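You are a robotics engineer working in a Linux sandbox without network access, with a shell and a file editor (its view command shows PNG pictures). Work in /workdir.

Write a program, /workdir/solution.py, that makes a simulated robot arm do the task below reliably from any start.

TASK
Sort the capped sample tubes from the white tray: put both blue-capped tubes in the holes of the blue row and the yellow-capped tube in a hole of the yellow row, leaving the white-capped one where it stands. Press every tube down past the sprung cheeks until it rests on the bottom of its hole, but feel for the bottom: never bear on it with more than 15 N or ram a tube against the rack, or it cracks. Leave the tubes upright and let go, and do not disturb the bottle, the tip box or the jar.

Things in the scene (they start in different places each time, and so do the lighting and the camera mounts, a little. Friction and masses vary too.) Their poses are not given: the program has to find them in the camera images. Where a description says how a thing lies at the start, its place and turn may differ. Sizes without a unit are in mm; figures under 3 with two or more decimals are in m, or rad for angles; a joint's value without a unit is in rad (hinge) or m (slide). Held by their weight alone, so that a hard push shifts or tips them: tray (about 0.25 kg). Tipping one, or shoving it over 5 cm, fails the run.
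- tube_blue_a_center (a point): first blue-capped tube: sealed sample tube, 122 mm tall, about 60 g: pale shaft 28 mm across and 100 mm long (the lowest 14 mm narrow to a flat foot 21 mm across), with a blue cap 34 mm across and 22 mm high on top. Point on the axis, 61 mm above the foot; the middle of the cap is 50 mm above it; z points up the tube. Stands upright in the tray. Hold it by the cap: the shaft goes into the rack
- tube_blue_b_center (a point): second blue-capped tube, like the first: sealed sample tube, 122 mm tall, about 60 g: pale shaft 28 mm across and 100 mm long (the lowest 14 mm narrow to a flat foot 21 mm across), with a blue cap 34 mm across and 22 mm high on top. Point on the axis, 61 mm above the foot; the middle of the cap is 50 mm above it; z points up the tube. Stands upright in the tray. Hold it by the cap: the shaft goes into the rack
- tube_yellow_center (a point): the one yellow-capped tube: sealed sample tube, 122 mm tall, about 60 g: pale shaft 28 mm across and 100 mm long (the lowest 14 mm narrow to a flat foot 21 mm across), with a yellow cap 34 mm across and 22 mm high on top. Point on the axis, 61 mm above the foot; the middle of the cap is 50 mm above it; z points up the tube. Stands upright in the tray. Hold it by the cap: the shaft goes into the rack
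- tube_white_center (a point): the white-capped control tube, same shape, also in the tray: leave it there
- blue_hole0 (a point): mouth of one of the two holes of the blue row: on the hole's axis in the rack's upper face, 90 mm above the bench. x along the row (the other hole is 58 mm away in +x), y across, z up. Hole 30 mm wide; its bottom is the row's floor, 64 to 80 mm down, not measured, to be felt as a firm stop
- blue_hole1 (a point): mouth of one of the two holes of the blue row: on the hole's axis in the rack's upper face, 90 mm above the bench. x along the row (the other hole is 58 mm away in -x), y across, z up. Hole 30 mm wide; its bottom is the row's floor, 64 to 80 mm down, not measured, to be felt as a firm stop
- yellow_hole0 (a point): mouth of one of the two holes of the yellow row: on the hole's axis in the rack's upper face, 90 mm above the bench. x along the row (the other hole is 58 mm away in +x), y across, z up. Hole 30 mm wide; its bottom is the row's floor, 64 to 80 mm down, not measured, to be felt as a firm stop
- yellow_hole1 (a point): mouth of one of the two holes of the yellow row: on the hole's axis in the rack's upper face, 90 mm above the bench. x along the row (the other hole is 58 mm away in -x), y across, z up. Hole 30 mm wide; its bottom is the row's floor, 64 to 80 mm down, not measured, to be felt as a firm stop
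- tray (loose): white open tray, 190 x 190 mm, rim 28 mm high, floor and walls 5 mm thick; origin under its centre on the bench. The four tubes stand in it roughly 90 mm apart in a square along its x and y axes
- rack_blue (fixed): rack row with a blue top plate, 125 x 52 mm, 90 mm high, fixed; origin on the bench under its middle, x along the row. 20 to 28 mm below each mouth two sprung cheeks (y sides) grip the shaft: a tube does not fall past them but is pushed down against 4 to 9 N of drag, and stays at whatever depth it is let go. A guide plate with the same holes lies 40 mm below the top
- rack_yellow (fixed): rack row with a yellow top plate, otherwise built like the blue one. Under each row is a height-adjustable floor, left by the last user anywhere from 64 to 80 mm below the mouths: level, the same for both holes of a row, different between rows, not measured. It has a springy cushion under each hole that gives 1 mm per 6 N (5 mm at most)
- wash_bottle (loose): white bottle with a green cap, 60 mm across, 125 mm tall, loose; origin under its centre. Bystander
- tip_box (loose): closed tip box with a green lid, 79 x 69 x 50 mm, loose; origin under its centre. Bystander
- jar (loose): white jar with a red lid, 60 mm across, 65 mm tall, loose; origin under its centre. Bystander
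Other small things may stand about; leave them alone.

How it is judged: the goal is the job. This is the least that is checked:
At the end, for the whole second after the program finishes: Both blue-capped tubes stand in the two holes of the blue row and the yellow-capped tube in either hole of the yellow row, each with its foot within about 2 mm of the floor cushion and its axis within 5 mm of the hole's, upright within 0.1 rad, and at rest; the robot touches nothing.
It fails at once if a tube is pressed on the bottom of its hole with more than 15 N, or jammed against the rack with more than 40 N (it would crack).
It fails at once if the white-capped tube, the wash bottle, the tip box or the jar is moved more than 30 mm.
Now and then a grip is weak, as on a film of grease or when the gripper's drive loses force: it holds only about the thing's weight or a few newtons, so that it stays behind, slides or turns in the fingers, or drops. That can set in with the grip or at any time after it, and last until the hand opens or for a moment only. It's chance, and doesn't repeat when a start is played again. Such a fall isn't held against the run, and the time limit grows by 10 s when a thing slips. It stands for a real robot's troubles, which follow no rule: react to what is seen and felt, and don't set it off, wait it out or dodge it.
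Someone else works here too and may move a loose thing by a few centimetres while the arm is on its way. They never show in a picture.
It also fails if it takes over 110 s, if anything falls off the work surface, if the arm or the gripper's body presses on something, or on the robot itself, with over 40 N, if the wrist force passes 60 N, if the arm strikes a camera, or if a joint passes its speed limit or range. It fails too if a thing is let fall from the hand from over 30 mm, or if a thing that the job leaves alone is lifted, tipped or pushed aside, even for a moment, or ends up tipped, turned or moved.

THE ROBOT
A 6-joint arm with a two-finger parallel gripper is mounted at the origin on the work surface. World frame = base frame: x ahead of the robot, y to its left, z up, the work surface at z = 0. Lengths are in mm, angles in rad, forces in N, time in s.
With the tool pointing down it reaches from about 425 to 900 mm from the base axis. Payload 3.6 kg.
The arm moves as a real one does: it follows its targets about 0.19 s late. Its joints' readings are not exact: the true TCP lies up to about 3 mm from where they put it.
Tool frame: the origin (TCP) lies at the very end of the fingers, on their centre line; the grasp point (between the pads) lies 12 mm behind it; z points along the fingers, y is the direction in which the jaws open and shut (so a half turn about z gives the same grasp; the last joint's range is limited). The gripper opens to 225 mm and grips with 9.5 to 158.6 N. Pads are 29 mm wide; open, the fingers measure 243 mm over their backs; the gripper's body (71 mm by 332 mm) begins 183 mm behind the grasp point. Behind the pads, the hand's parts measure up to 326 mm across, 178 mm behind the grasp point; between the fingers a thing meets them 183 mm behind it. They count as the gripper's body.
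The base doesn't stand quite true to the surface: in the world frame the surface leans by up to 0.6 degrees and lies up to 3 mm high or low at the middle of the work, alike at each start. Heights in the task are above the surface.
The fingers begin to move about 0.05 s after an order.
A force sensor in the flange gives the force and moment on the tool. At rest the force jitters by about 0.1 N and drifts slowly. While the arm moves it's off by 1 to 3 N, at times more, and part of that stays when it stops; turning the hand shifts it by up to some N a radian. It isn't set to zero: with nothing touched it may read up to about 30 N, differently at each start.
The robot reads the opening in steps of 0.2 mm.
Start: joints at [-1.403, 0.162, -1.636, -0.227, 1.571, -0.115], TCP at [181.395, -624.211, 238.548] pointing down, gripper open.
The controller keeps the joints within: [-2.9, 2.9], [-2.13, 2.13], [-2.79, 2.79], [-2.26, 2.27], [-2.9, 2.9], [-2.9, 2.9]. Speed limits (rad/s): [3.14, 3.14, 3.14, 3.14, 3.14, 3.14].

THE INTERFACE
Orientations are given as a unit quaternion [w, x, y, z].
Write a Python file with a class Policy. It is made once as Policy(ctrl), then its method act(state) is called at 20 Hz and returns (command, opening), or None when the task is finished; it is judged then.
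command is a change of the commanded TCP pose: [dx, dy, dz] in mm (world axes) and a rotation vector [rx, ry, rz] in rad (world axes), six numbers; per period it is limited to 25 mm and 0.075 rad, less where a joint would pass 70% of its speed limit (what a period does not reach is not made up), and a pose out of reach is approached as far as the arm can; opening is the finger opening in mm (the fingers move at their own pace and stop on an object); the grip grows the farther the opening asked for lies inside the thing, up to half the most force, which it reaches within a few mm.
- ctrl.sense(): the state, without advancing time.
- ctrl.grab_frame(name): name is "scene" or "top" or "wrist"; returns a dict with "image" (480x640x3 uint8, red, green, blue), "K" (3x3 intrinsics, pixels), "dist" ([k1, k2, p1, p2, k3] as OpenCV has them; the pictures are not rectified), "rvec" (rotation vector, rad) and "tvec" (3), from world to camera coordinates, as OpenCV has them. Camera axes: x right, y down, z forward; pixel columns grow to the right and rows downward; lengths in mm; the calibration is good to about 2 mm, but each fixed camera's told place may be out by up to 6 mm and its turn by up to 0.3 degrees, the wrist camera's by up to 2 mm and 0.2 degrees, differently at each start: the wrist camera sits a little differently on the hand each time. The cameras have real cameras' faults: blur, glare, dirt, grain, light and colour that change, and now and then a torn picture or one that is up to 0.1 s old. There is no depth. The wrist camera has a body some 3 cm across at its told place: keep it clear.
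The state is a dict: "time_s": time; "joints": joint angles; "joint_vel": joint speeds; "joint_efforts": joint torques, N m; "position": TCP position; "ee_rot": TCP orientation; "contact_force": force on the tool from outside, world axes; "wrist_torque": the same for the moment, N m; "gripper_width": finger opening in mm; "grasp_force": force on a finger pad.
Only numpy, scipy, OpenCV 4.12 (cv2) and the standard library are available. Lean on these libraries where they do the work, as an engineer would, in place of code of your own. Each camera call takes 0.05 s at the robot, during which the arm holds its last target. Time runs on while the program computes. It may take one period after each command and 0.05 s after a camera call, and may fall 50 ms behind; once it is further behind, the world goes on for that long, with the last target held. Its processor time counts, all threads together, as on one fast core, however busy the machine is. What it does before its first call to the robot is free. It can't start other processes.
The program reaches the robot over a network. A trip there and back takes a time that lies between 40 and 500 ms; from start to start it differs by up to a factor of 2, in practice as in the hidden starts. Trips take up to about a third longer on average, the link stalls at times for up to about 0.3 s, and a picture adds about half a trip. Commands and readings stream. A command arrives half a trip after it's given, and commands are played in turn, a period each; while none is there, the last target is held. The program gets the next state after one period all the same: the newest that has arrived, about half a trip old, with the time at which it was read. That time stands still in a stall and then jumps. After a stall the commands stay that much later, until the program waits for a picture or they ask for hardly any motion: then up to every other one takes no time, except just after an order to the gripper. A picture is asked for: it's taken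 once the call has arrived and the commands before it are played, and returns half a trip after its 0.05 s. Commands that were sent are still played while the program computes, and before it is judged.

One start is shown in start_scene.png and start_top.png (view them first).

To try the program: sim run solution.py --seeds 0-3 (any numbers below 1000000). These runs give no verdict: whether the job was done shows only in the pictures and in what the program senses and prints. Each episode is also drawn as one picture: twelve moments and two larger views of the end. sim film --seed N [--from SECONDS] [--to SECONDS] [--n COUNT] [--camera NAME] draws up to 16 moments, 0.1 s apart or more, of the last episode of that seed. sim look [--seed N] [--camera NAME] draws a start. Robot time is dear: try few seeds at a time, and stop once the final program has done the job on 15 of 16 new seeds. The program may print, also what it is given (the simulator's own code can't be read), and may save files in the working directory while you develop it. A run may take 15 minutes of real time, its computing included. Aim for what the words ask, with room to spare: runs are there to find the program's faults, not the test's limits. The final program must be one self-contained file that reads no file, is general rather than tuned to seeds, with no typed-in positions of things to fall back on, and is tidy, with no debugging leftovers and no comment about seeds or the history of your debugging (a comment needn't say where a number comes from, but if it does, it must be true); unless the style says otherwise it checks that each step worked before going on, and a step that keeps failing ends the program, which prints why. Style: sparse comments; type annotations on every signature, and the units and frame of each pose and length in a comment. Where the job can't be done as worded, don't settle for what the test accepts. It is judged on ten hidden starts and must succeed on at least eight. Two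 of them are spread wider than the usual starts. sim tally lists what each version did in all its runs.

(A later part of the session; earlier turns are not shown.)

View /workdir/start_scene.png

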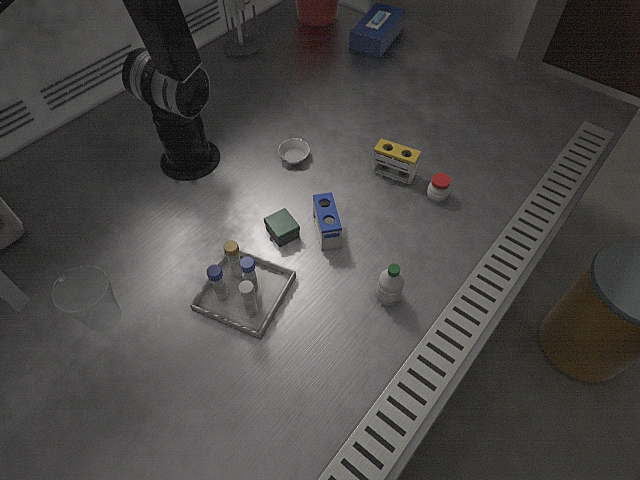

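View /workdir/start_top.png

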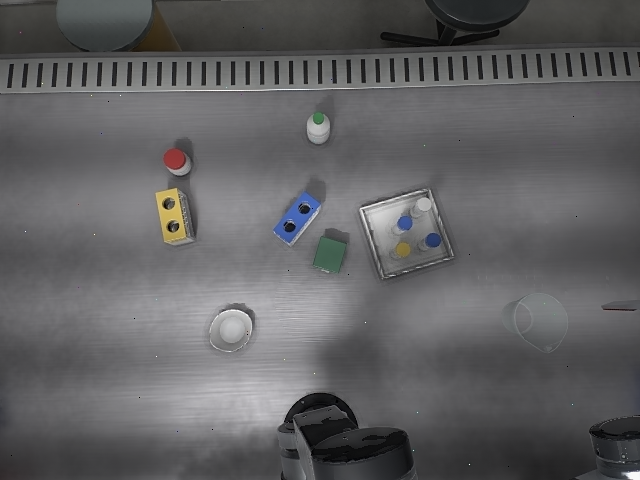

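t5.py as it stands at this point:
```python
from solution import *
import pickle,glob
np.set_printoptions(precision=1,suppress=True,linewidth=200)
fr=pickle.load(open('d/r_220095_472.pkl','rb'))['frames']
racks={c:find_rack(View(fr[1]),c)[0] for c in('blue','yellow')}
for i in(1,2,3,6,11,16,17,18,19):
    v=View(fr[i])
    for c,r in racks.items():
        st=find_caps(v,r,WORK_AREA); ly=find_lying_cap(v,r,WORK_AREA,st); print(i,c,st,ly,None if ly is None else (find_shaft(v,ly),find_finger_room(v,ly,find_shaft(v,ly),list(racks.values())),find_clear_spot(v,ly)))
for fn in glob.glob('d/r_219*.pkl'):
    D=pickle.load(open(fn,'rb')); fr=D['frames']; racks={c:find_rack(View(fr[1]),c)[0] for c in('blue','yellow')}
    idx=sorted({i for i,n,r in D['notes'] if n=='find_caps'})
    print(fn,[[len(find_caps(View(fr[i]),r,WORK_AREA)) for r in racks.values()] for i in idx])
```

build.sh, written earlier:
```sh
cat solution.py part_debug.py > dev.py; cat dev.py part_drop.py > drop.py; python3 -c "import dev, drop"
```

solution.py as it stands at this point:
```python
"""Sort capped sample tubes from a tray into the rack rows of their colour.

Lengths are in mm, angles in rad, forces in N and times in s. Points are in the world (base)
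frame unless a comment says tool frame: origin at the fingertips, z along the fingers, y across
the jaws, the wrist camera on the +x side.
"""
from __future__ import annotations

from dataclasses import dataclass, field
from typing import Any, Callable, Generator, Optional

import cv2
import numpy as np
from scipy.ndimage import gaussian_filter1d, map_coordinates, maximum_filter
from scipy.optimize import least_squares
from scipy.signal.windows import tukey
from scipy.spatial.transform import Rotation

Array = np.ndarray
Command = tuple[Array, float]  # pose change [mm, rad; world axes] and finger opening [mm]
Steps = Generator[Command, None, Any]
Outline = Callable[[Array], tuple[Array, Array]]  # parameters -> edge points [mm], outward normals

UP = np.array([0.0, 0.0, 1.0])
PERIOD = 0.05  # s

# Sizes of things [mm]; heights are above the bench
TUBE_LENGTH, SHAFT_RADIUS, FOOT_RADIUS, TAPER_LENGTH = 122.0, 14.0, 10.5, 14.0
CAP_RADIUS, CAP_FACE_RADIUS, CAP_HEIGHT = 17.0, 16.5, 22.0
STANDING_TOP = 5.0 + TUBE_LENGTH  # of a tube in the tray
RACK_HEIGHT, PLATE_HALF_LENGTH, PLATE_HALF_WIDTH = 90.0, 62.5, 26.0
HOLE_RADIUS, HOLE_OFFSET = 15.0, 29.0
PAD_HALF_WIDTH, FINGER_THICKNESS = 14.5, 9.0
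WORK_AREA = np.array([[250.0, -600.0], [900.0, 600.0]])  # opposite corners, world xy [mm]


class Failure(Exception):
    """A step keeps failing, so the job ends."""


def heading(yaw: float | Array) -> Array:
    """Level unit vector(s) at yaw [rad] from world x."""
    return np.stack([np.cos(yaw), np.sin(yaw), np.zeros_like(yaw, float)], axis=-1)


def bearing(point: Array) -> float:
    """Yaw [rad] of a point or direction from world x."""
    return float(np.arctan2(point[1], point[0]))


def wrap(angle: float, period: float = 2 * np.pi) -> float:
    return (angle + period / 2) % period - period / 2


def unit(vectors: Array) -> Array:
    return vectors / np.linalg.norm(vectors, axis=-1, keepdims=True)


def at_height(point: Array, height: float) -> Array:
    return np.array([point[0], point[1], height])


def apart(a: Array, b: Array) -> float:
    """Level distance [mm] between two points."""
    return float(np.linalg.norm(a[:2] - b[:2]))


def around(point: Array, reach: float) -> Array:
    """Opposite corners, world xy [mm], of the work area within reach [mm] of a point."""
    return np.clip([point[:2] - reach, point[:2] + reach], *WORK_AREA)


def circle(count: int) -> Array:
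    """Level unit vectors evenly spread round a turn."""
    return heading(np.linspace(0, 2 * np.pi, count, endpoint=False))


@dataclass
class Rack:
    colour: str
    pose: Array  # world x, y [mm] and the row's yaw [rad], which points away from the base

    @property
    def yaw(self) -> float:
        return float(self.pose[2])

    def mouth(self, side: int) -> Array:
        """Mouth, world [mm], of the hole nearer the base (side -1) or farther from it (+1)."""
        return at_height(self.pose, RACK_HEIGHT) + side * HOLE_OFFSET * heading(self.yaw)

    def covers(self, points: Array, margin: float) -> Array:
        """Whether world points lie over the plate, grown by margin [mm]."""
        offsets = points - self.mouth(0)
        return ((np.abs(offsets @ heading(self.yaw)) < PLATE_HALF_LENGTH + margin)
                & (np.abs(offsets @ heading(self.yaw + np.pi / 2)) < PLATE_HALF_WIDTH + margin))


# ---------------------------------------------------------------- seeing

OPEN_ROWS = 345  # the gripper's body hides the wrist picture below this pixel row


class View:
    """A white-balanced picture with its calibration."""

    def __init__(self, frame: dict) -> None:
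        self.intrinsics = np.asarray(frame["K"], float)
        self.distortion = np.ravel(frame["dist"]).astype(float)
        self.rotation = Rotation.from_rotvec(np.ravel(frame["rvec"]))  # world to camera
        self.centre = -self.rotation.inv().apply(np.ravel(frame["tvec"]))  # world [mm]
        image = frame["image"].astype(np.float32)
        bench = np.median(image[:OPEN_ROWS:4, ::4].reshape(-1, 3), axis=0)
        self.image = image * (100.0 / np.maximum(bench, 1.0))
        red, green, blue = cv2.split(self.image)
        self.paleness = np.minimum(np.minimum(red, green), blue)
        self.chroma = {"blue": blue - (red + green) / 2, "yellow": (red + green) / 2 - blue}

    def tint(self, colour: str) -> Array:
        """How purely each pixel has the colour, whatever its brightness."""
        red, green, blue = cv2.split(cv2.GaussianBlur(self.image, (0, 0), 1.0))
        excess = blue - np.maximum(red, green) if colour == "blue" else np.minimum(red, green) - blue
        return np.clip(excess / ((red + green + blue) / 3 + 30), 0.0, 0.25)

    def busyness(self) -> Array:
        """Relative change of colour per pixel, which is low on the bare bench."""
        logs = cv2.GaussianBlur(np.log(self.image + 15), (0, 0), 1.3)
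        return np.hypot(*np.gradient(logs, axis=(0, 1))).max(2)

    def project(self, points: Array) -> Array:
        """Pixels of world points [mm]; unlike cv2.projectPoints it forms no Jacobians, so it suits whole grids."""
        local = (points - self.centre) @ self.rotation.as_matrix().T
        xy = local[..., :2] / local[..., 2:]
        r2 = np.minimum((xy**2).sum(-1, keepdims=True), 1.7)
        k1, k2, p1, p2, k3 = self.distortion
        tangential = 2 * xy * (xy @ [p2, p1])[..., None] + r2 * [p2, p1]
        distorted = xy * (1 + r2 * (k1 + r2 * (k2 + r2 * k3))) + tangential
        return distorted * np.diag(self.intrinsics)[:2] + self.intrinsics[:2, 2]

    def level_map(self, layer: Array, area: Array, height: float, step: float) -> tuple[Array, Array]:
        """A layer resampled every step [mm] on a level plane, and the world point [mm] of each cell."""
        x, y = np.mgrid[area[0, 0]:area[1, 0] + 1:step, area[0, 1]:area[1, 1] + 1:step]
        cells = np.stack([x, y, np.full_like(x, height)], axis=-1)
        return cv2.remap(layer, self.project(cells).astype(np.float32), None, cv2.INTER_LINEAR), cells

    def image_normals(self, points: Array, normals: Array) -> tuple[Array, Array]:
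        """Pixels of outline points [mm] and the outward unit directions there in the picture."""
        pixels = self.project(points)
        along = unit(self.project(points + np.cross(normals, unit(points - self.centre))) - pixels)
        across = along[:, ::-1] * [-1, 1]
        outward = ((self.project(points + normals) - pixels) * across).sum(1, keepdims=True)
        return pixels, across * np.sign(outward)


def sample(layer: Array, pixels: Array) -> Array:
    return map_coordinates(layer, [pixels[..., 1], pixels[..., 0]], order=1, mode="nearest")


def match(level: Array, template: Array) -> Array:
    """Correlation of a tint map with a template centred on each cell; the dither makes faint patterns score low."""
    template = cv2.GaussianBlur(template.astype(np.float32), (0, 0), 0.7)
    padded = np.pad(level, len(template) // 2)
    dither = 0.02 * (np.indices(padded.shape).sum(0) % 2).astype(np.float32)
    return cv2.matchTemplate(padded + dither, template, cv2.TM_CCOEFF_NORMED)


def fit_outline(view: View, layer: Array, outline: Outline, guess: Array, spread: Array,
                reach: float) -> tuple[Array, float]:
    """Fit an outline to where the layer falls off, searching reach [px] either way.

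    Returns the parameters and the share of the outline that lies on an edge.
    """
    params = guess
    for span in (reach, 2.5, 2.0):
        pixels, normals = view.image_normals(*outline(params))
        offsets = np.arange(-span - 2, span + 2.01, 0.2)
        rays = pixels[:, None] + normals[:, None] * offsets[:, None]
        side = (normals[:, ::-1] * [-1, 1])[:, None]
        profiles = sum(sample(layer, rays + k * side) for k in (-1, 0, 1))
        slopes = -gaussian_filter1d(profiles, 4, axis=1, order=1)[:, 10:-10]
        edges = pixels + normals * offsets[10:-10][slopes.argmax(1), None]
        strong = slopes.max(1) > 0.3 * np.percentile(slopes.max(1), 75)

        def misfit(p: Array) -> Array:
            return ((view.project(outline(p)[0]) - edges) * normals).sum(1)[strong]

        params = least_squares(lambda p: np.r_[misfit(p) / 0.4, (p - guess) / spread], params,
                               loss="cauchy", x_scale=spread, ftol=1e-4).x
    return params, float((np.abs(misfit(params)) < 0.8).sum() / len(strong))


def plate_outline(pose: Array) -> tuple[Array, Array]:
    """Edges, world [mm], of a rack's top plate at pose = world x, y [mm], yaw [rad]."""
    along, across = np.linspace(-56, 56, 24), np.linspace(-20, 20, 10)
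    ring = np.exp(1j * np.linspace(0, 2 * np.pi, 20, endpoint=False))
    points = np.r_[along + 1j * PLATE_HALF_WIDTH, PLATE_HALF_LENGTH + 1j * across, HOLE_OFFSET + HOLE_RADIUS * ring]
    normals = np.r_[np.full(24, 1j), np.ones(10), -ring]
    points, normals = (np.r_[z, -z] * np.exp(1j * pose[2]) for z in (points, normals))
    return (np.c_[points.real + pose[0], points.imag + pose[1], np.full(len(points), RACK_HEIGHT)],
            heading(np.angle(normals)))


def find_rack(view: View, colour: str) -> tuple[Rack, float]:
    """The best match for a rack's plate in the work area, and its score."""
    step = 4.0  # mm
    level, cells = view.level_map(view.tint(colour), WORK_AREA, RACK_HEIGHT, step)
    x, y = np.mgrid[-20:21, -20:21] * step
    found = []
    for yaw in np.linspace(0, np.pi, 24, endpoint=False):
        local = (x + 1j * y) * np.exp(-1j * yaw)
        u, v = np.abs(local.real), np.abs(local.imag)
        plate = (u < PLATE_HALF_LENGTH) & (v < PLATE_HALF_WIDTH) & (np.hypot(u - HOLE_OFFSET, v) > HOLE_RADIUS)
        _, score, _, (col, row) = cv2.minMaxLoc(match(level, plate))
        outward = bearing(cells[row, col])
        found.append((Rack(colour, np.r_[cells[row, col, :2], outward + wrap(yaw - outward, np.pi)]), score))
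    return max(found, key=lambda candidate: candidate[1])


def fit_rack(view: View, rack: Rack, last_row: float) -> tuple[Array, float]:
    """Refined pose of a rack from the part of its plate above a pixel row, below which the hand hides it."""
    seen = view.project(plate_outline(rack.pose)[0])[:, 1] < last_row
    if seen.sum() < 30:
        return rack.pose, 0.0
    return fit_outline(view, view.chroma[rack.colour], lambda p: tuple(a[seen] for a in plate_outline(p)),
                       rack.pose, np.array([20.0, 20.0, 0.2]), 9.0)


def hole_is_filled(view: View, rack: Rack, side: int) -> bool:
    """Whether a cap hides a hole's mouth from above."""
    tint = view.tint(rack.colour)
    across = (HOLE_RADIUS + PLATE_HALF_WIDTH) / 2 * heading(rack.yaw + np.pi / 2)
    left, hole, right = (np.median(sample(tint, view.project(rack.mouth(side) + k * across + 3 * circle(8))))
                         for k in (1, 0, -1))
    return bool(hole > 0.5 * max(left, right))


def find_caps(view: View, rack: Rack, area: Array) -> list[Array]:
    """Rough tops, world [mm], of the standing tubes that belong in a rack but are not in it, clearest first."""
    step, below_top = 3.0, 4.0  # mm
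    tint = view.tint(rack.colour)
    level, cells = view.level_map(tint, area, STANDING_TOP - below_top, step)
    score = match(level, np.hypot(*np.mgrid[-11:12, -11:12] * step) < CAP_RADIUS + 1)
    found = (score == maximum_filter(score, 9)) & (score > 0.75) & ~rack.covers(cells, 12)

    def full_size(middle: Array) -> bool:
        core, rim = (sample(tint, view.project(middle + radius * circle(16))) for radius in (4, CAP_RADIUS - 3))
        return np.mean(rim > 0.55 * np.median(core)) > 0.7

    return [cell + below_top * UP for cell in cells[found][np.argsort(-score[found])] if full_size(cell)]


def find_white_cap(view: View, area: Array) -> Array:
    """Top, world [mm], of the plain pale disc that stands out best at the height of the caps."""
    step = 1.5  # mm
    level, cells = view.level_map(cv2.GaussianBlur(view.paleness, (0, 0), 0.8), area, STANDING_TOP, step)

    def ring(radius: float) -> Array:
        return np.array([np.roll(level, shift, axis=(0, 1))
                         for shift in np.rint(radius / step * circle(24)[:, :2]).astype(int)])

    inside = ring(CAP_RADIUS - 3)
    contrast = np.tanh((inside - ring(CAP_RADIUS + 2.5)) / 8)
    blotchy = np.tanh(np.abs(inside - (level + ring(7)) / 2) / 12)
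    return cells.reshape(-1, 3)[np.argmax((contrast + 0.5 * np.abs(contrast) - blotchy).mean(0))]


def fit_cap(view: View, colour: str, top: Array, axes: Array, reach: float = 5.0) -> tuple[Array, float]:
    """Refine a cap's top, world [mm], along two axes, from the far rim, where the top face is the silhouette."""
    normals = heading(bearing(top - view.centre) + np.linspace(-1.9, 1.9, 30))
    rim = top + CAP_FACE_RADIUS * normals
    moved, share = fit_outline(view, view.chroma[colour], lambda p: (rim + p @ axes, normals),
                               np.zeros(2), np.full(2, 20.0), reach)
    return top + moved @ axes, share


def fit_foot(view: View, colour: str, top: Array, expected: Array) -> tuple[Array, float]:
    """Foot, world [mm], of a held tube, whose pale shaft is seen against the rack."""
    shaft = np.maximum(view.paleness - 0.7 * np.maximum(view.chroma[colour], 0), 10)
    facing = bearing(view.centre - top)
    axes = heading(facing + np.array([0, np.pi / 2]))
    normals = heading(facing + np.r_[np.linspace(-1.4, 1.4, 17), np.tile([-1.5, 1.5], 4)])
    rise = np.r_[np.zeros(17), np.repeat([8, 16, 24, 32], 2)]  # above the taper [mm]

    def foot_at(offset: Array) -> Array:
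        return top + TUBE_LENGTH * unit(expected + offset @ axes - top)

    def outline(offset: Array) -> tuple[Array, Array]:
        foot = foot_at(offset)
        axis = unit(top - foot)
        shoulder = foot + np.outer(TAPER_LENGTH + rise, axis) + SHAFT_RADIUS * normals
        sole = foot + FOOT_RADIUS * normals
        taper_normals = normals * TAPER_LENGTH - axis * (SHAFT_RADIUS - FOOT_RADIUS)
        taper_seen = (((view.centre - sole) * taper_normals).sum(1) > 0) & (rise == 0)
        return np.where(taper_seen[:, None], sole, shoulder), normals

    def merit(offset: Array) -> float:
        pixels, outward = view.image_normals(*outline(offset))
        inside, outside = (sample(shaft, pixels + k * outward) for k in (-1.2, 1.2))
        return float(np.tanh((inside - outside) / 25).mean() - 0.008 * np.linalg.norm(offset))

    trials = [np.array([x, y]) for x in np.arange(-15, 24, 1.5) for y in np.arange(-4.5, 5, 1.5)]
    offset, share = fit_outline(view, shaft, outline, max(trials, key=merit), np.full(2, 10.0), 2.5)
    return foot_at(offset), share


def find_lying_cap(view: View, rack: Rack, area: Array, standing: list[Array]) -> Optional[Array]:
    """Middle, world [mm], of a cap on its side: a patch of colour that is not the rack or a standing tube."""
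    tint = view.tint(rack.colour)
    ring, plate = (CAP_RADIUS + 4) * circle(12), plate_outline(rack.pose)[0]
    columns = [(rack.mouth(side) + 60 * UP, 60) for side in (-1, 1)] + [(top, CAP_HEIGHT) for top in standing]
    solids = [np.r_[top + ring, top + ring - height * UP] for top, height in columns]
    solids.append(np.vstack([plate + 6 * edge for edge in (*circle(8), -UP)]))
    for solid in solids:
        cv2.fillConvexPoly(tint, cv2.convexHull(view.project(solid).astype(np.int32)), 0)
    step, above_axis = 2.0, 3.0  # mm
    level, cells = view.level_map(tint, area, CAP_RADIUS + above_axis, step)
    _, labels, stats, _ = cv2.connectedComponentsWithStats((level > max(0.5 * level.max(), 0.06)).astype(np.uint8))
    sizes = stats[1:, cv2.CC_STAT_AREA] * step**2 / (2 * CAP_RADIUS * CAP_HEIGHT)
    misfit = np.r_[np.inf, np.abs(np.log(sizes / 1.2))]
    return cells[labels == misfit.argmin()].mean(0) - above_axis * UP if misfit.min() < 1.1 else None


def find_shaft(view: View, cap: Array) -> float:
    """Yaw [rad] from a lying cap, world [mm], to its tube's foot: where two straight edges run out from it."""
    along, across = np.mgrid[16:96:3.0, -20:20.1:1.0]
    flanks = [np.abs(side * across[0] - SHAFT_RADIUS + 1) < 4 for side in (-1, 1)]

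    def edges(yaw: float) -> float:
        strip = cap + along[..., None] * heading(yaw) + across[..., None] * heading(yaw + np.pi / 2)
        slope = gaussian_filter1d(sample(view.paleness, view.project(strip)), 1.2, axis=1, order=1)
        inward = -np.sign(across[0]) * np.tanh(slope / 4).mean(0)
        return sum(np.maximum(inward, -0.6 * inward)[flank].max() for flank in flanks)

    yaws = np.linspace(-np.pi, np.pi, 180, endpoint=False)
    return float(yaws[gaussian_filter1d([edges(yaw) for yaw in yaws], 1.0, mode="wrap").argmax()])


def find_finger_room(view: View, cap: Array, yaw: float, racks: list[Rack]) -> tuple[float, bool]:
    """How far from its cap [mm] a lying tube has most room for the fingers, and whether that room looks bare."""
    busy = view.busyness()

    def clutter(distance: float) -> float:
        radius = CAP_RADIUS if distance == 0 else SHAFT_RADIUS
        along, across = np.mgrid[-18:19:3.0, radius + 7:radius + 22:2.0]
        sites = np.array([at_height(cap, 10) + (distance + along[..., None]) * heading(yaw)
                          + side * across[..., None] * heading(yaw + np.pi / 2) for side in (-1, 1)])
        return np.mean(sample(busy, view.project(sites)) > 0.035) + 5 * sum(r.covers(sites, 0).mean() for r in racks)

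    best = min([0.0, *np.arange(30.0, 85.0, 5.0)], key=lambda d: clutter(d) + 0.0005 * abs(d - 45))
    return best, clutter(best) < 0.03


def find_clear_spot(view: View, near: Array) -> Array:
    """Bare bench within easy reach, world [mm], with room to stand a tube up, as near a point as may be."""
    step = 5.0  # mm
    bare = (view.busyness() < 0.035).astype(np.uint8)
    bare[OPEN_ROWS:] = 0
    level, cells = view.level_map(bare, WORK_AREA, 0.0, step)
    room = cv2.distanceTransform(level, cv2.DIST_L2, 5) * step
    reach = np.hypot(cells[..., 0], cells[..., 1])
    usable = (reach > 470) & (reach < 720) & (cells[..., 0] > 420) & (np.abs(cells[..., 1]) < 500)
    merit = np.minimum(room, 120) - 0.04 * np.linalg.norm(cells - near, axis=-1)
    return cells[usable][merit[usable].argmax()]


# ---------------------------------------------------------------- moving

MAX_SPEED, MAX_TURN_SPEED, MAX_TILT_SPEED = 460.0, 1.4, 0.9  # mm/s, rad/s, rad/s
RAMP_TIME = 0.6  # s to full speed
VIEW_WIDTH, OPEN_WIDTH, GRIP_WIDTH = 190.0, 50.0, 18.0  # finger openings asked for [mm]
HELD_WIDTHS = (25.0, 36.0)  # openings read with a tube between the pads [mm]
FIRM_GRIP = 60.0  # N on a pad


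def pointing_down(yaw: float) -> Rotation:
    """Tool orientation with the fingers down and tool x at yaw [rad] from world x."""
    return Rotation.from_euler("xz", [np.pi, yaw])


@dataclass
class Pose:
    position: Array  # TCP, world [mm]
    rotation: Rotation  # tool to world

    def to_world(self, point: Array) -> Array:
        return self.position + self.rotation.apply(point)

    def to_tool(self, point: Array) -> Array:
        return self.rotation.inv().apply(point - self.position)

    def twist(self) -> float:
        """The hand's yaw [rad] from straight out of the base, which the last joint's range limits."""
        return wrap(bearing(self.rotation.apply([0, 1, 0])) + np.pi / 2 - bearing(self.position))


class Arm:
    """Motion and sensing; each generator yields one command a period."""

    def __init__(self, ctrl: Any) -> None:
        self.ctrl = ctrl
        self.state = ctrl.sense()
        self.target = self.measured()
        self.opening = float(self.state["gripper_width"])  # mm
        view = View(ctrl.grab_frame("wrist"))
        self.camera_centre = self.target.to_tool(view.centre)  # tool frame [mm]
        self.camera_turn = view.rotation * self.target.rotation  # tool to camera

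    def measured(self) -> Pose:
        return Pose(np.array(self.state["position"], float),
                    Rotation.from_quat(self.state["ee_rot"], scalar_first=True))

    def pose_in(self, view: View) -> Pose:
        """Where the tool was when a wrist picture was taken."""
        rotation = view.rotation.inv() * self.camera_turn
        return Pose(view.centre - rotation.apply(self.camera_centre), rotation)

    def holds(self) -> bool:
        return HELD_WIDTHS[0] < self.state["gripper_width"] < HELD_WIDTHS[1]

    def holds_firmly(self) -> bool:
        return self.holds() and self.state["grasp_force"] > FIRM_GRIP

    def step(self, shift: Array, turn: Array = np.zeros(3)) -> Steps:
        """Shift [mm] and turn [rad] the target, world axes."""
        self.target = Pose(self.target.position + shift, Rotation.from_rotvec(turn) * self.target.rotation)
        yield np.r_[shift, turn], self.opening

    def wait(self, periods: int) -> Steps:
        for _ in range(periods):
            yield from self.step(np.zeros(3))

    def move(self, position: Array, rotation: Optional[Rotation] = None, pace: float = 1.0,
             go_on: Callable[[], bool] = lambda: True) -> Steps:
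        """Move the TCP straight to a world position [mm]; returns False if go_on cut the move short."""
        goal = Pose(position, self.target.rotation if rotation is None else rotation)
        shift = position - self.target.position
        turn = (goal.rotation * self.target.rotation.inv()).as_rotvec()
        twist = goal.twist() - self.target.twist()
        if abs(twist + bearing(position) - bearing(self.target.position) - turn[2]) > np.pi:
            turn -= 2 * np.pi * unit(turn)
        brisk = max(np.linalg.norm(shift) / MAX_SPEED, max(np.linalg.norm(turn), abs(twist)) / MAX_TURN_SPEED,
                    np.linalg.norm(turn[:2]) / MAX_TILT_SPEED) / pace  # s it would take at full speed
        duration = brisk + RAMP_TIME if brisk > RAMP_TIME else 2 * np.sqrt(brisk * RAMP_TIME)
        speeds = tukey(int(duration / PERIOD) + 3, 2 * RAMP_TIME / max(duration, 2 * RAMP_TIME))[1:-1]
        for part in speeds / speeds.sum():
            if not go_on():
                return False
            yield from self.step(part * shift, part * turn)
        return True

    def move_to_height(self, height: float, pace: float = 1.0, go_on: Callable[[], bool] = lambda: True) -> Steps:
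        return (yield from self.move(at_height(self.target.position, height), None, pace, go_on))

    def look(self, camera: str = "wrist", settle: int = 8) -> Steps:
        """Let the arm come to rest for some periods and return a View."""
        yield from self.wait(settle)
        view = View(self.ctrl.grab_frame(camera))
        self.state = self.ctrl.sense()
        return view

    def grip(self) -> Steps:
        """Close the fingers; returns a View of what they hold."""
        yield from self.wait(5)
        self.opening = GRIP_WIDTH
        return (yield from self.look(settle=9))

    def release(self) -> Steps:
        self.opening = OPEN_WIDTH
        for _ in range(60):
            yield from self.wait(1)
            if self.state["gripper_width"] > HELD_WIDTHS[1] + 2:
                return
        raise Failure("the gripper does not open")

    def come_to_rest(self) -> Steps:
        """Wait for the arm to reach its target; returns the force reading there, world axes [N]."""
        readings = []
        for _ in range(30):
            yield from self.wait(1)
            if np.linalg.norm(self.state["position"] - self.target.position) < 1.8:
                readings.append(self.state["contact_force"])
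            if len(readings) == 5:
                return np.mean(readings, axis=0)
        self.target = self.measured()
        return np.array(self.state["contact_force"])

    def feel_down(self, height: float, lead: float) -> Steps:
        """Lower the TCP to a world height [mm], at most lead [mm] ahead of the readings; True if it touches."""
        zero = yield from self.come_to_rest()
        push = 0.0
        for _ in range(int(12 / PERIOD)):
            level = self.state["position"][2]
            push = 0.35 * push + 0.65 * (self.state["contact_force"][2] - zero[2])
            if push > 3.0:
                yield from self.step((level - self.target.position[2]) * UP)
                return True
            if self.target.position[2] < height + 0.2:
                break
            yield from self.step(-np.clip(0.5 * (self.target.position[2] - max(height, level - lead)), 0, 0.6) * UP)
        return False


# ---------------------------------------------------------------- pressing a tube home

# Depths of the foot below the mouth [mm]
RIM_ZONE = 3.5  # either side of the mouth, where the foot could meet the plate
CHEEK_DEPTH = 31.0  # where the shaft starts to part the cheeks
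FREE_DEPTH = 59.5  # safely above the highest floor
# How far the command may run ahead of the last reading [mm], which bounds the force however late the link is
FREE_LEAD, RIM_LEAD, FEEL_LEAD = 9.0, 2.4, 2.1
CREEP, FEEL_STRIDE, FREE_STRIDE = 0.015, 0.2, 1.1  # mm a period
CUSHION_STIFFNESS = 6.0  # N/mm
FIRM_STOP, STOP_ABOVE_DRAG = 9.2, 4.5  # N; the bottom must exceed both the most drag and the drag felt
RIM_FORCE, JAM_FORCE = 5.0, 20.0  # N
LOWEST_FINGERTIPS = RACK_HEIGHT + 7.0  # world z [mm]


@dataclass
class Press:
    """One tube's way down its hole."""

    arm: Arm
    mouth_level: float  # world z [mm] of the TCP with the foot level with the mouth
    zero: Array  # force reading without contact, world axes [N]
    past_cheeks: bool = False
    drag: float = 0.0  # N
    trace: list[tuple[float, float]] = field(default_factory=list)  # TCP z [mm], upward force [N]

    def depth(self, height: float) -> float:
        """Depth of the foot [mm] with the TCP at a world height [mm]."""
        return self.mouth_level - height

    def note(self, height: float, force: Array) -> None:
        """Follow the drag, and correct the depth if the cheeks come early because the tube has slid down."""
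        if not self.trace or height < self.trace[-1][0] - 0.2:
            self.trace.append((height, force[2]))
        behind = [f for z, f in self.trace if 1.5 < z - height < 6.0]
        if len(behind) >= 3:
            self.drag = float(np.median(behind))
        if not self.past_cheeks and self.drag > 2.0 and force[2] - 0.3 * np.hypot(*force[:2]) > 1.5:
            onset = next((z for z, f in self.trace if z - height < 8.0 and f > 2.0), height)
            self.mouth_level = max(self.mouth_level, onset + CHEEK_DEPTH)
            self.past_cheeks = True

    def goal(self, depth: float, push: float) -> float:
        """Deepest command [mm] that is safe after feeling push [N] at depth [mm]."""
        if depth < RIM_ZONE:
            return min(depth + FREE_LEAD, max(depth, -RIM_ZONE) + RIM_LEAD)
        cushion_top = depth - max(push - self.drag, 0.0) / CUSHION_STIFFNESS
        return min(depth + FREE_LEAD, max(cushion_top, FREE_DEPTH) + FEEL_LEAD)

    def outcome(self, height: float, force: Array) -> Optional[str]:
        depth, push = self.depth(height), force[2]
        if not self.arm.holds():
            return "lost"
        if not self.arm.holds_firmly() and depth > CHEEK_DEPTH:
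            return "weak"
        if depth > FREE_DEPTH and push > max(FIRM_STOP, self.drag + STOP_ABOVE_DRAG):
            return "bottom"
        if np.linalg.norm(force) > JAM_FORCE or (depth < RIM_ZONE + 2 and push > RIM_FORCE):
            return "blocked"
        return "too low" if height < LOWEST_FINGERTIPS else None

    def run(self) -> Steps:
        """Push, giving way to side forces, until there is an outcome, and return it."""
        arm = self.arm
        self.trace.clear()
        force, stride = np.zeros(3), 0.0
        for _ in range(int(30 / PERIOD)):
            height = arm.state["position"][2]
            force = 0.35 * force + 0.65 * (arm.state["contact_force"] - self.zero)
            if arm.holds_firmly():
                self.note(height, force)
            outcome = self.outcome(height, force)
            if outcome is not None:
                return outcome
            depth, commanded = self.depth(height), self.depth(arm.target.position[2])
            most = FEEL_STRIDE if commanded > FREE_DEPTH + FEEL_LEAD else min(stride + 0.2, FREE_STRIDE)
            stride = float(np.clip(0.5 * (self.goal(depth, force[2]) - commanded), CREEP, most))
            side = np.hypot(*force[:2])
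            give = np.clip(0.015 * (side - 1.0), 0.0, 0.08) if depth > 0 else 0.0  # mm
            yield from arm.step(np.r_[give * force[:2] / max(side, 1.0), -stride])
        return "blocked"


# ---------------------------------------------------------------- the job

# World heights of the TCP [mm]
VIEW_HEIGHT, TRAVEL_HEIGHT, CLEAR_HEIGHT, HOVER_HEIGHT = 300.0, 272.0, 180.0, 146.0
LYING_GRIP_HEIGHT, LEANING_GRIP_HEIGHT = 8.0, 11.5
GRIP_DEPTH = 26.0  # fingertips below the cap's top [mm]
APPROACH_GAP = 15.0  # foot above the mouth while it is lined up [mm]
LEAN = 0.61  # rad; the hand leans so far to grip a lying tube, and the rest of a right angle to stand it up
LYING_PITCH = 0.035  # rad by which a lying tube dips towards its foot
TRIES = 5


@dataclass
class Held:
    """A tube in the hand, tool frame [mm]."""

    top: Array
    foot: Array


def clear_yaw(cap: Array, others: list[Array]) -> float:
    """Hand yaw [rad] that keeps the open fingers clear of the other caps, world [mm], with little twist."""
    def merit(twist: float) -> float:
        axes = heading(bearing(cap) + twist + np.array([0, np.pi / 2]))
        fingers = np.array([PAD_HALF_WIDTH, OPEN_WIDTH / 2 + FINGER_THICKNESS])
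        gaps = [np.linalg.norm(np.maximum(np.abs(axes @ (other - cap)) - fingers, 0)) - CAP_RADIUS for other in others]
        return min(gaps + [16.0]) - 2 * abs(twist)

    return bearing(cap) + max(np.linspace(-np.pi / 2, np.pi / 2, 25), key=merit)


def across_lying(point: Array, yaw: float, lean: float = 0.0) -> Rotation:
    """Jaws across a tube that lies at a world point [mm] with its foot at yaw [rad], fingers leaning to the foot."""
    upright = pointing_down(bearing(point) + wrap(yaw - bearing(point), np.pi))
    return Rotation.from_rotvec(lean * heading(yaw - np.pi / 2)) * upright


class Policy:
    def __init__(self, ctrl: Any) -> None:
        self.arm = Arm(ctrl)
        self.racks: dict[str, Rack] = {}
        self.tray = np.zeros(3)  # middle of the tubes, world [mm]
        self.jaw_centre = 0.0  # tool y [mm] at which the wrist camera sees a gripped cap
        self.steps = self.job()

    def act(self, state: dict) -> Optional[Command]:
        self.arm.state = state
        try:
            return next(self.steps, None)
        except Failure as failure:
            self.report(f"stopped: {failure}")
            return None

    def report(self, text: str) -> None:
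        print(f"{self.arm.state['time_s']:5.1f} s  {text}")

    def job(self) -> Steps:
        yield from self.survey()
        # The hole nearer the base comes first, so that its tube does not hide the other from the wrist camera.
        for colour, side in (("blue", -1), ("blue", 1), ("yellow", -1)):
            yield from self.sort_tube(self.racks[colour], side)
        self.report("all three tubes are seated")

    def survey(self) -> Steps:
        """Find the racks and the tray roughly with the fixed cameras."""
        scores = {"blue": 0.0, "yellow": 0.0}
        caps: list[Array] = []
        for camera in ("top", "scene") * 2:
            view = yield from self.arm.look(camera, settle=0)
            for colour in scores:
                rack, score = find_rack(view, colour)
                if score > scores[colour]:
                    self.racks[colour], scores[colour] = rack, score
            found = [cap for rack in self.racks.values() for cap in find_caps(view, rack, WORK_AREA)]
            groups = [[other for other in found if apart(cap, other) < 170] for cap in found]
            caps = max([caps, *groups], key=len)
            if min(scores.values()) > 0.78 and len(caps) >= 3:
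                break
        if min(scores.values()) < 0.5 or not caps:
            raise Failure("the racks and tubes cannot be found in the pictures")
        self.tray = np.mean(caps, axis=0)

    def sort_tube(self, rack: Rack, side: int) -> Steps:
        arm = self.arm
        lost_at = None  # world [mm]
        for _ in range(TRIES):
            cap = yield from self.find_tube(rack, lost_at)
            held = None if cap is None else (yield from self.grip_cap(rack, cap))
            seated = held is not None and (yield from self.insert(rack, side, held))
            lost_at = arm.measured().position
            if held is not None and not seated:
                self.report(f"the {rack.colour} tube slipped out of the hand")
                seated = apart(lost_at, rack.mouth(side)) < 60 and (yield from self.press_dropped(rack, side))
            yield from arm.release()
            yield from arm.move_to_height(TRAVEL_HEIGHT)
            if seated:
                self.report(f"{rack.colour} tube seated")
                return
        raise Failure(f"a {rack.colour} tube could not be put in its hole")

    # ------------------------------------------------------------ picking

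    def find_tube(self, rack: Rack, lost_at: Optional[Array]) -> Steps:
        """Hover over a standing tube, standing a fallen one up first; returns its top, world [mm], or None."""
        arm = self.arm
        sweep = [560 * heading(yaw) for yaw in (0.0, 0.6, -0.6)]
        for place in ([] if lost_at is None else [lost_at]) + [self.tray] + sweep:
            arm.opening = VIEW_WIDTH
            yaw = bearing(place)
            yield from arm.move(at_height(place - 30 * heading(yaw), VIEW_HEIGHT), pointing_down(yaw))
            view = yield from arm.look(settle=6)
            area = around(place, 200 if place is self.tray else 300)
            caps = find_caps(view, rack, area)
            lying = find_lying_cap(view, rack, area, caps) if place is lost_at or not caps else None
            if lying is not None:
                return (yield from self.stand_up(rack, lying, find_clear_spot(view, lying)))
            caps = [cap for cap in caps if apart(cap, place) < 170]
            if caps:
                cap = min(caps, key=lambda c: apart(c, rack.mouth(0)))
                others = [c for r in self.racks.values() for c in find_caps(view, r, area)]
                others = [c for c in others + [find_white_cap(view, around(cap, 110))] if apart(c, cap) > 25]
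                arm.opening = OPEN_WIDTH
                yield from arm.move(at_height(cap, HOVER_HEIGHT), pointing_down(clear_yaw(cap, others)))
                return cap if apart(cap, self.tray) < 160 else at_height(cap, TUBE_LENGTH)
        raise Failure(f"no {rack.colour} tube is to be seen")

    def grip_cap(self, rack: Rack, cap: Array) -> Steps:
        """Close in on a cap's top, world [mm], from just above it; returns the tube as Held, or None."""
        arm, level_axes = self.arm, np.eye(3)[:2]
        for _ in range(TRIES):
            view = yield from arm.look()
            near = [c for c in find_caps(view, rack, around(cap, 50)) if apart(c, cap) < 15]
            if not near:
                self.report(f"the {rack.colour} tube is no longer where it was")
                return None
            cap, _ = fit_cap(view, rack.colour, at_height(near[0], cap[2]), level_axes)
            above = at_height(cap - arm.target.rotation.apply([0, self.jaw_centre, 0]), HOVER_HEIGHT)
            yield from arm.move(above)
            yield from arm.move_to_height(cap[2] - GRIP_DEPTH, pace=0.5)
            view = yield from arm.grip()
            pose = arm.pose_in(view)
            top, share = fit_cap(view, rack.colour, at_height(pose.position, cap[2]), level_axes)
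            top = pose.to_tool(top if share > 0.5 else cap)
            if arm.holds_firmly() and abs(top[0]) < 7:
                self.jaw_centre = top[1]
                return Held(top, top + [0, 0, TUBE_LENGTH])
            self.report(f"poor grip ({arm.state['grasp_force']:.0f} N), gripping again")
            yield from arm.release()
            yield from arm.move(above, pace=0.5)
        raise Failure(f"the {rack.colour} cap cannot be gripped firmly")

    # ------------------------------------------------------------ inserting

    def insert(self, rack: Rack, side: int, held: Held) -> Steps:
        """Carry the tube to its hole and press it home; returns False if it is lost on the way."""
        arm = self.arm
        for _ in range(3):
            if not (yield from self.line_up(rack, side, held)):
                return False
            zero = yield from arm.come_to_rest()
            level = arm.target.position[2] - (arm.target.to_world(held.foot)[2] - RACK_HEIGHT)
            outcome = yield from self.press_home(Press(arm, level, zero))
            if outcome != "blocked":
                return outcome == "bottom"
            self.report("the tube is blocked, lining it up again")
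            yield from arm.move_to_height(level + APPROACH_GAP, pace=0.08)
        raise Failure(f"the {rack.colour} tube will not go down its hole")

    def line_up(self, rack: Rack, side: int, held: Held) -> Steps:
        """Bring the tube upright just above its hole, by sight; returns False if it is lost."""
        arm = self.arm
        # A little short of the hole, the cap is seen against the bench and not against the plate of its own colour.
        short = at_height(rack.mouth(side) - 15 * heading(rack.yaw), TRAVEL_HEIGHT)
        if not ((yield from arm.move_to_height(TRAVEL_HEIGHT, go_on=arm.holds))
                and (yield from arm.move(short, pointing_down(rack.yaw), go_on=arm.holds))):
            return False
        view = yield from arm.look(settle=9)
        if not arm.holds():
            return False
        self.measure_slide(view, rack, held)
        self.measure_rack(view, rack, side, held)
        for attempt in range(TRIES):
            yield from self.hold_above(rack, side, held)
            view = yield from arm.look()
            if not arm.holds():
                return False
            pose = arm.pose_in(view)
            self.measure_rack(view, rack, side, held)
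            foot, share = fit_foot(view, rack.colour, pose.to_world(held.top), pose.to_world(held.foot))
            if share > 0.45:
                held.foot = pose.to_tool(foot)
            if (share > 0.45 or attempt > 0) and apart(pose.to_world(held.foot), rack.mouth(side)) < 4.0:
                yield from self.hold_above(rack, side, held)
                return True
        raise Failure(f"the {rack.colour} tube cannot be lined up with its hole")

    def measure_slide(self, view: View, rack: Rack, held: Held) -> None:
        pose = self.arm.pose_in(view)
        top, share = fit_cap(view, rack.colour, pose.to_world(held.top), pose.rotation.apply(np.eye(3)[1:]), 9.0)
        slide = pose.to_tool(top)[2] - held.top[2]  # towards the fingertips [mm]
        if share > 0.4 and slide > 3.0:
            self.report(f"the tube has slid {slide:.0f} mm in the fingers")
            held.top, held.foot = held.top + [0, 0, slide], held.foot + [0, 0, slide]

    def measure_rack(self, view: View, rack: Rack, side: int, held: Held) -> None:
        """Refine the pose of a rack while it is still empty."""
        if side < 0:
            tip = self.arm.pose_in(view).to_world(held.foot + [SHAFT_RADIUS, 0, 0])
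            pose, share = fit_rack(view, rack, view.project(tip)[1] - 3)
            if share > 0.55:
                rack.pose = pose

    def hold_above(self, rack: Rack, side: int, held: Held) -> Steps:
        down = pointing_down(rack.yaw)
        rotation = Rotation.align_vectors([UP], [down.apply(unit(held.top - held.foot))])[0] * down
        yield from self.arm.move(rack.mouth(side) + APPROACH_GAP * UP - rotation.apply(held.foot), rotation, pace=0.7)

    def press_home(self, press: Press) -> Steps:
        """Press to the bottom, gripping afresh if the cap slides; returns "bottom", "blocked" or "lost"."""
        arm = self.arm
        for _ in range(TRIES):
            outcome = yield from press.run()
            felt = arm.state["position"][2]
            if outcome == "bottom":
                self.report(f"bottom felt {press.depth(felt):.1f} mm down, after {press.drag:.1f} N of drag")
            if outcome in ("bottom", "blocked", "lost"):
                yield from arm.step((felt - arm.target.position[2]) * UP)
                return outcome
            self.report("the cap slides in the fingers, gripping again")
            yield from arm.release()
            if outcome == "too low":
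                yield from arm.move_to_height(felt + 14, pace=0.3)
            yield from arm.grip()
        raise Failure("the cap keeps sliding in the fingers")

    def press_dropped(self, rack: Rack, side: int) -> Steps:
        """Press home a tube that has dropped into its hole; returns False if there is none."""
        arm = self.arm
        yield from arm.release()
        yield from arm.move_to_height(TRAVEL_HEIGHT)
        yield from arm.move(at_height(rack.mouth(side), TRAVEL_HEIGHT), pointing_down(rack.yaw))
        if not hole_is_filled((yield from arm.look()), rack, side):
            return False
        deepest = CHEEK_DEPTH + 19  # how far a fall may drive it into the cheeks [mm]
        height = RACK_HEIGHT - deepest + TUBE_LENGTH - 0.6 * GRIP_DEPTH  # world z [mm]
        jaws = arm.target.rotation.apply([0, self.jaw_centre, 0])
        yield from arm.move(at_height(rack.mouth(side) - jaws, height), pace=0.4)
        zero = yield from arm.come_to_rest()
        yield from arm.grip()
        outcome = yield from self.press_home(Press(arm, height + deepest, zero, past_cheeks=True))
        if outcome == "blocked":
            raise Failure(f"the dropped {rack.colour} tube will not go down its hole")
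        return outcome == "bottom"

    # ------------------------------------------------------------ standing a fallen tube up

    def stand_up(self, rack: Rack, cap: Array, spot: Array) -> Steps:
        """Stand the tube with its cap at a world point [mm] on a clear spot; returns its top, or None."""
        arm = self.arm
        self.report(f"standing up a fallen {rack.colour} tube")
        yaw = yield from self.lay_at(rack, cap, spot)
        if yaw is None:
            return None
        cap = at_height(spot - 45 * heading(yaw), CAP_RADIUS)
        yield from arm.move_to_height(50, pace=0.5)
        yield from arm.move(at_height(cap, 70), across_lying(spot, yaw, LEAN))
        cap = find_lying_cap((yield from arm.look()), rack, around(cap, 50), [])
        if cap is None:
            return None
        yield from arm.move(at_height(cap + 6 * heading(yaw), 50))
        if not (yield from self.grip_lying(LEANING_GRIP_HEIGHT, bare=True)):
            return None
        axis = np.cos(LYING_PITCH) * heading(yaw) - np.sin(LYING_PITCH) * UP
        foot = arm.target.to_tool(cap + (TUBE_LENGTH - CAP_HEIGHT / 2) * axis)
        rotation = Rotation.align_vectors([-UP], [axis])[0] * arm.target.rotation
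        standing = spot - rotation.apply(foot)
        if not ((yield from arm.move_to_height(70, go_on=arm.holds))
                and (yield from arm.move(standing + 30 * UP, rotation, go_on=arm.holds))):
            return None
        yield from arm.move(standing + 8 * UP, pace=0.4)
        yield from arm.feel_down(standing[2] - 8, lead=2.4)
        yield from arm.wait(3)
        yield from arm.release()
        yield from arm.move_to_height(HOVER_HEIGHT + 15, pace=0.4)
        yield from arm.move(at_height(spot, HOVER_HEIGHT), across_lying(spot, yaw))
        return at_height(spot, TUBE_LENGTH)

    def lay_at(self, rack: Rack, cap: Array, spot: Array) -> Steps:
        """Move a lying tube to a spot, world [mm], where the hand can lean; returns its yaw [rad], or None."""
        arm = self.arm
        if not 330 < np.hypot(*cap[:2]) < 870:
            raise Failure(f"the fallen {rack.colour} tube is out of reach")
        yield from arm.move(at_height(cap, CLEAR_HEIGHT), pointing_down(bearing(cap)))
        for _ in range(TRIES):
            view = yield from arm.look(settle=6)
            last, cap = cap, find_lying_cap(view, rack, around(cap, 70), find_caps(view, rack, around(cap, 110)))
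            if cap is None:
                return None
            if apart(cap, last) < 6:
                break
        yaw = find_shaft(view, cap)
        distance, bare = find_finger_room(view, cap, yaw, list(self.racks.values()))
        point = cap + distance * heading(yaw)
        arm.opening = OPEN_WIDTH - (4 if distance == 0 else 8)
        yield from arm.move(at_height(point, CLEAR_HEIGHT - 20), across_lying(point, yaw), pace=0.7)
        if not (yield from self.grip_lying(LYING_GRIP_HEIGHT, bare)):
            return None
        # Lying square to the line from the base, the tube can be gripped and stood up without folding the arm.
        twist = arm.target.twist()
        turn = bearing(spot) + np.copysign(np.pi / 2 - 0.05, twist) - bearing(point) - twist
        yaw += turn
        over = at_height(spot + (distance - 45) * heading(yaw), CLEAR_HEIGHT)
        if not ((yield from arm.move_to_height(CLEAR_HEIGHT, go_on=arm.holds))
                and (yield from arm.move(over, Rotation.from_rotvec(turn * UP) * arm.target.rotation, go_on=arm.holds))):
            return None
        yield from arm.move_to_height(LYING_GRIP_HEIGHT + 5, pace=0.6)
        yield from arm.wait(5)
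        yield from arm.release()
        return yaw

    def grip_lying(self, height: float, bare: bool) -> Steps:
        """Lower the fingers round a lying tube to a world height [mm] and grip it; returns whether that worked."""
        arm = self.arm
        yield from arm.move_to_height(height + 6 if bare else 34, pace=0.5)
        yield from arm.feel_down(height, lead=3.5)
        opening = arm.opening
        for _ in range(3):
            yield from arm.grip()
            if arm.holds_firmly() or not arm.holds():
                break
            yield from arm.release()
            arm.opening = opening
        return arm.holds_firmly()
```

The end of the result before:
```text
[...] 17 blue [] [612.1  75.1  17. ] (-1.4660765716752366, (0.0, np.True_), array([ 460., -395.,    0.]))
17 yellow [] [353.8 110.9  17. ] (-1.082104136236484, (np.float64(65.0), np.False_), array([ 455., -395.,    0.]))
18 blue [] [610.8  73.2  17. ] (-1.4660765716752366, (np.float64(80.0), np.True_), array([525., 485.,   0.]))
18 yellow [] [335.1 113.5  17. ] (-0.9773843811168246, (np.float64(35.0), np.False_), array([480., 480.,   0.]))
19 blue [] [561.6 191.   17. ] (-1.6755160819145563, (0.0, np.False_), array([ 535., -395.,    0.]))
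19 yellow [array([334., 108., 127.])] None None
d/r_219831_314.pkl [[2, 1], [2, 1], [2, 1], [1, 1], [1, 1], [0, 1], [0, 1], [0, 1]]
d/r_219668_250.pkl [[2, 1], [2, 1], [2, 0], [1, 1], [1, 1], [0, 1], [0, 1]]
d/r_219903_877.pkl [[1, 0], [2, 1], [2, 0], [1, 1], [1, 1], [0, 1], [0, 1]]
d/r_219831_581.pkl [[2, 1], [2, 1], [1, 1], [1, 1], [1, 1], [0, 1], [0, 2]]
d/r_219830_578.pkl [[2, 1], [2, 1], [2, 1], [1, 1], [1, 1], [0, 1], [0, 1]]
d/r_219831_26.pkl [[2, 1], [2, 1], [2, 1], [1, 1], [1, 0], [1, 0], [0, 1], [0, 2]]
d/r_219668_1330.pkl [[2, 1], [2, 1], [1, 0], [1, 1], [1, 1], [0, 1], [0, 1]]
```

```bash
cd /workdir; python3 - <<'E'
s=open('solution.py').read()
a=s.index('def find_caps'); 
s=s[:a]+'''def tint_off_rack(view: View, rack: Rack, tops: list[Array]) -> Array:
    """The tint of a rack's colour without the rack, the tubes in it, or the caps at tops, world [mm]."""
    tint = view.tint(rack.colour)
    ring, plate = (CAP_RADIUS + 5) * circle(12), plate_outline(rack.pose)[0]
    columns = [(rack.mouth(side) + 60 * UP, 60) for side in (-1, 1)] + [(top, CAP_HEIGHT) for top in tops]
    solids = [np.r_[top + ring, top + ring - height * UP] for top, height in columns]
    solids.append(np.vstack([plate + 6 * edge for edge in (*circle(8), -UP)]))
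    for solid in solids:
        cv2.fillConvexPoly(tint, cv2.convexHull(np.rint(view.project(solid)).astype(np.int32)), 0)
    return tint


'''+s[a:]
s=s.replace("""    step, below_top = 3.0, 4.0  # mm
    tint = view.tint(rack.colour)
""","""    step, below_top = 3.0, 4.0  # mm
    tint = tint_off_rack(view, rack, [])
""").replace(" & (score > 0.75) & ~rack.covers(cells, 12)"," & (score > 0.75)")
a=s.index("    tint = view.tint(rack.colour)\n    ring, plate = (CAP_RADIUS + 4)"); b=s.index("    sizes = stats[1:")
s=s[:a]+'''    step, above_axis = 2.0, 3.0  # mm
    level, cells = view.level_map(tint_off_rack(view, rack, standing), area, CAP_RADIUS + above_axis, step)
    coloured = (level > max(0.5 * level.max(), 0.06)).astype(np.uint8)
    thick = cv2.morphologyEx(coloured, cv2.MORPH_OPEN, cv2.getStructuringElement(cv2.MORPH_ELLIPSE, (9, 9)))
    _, labels, stats, _ = cv2.connectedComponentsWithStats(thick)
'''+s[b:]
s=s.replace("def covers(self, points: Array, margin: float)","def covers(self, points: Array)").replace("lie over the plate, grown by margin [mm].","[mm] lie over the plate.").replace(" + margin)",")").replace("r.covers(sites, 0)","r.covers(sites)")
open('solution.py','w').write(s)
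E
sh build.sh; python3 t5.py; sim run drop.py --seeds 13-15
```

```text
1 blue [array([ 562., -225.,  127.]), array([ 643., -243.,  127.])] None None
1 yellow [array([ 664., -168.,  127.])] None None
2 blue [array([ 646., -246.,  127.]), array([ 565., -228.,  127.])] None None
2 yellow [array([ 667., -174.,  127.])] [533.9  24.8  17. ] (-1.0471975511965979, (np.float64(70.0), np.False_), array([ 585., -415.,    0.]))
3 blue [array([ 646., -246.,  127.]), array([ 565., -228.,  127.])] None None
3 yellow [array([ 667., -174.,  127.])] None None
6 blue [array([ 646., -246.,  127.])] [564.4 189.3  17. ] (-1.6057029118347832, (np.float64(45.0), np.True_), array([505., 495.,   0.]))
6 yellow [array([ 664., -171.,  127.])] None None
11 blue [array([ 646., -243.,  127.])] [563.8 188.8  17. ] (-1.6057029118347832, (np.float64(50.0), np.True_), array([505., 490.,   0.]))
11 yellow [array([382., 102., 127.])] None None
16 blue [] [612.8  77.9  17. ] (-1.4660765716752366, (np.float64(80.0), np.False_), array([445., 495.,   0.]))
16 yellow [] [336.3 116.3  17. ] (-0.9424777960769379, (0.0, np.False_), array([445., 495.,   0.]))
17 blue [] [612.   75.2  17. ] (-1.4660765716752366, (0.0, np.True_), array([ 460., -395.,    0.]))
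17 yellow [] [337.9 115.2  17. ] (-0.9773843811168246, (np.float64(70.0), np.False_), array([ 455., -395.,    0.]))
18 blue [] [610.7  73.2  17. ] (-1.4660765716752366, (np.float64(80.0), np.True_), array([525., 485.,   0.]))
18 yellow [] [333.2 112.2  17. ] (-0.9424777960769379, (np.float64(35.0), np.False_), array([480., 480.,   0.]))
19 blue [] [609.8  78.8  17. ] (-1.4660765716752366, (np.float64(80.0), np.False_), array([ 535., -395.,    0.]))
19 yellow [array([334., 108., 127.])] None None
d/r_219831_314.pkl [[2, 1], [2, 1], [2, 1], [1, 1], [1, 1], [0, 1], [0, 1], [0, 1]]
d/r_219668_250.pkl [[2, 1], [2, 1], [2, 0], [1, 1], [1, 1], [0, 1], [0, 1]]
d/r_219903_877.pkl [[1, 0], [2, 1], [2, 0], [1, 1], [1, 1], [0, 1], [0, 1]]
d/r_219831_581.pkl [[2, 1], [2, 1], [1, 1], [1, 1], [1, 1], [0, 1], [0, 1]]
d/r_219830_578.pkl [[2, 1], [2, 1], [2, 1], [1, 1], [1, 1], [0, 1], [0, 1]]
d/r_219831_26.pkl [[2, 1], [2, 1], [2, 1], [1, 1], [1, 0], [1, 0], [0, 1], [0, 1]]
d/r_219668_1330.pkl [[2, 1], [2, 1], [1, 0], [1, 1], [1, 1], [0, 1], [0, 1]]
seed 13: ran (105.62 s, 0.3 s of it while the program computed)
  peaks (forces smoothed over 0.04 s; joint_speed as a share of its limit): {'wrist_N': 11.05, 'joint_speed': 0.38}
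  printed:
     22.3 s  bottom felt 72.9 mm down, after 2.7 N of drag
     23.6 s  blue tube seated
     45.4 s  bottom felt 73.2 mm down, after 2.9 N of drag
     46.6 s  blue tube seated
    TEST DROP tube 2 at 54.8333 [533.9  147.25 272.  ]
     55.1 s  the yellow tube slipped out of the hand
     56.8 s  standing up a fallen yellow tube
    102.9 s  bottom felt 72.6 mm down, after 2.7 N of drag
    104.2 s  yellow tube seated
    104.2 s  all three tubes are seated
    /workdir/d/r_220893_293.pkl
seed 14: stopped at 110.01 s: out of time (110.01 s, 0.34 s of it while the program computed)
  peaks (forces smoothed over 0.04 s; joint_speed as a share of its limit): {'wrist_N': 10.35, 'joint_speed': 0.43}
  printed:
    TEST DROP tube 0 at 7.9583 [ 522.22 -102.45  272.  ]
      8.3 s  the blue tube slipped out of the hand
      9.8 s  standing up a fallen blue tube
     60.7 s  bottom felt 69.6 mm down, after 2.5 N of drag
     62.0 s  blue tube seated
     84.0 s  bottom felt 71.2 mm down, after 2.3 N of drag
     85.3 s  blue tube seated
seed 15: ran (67.43 s, 0.25 s of it while the program computed)
  peaks (forces smoothed over 0.04 s; joint_speed as a share of its limit): {'wrist_N': 10.16, 'joint_speed': 0.33}
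  printed:
    TEST DROP tube 0 at 8.175 [ 547.83 -139.62  272.  ]
      8.5 s  the blue tube slipped out of the hand
     10.1 s  standing up a fallen blue tube
     36.8 s  bottom felt 79.8 mm down, after 2.7 N of drag
     38.2 s  blue tube seated
     40.4 s  standing up a fallen blue tube
     44.6 s  standing up a fallen blue tube
     51.7 s  poor grip (0 N), gripping again
     53.6 s  the blue tube is no longer where it was
     59.3 s  poor grip (0 N), gripping again
     61.3 s  the blue tube is no longer where it was
     65.0 s  the blue tube is no longer where it was
     65.9 s  stopped: a blue tube could not be put in its hole
    /workdir/d/r_220893_249.pkl
seed 13 drawn, picture: /workdir/pics/film_16_13.png
seed 14 drawn, picture: /workdir/pics/film_16_14.png
seed 15 drawn, picture: /workdir/pics/film_16_15.png
3 run
```

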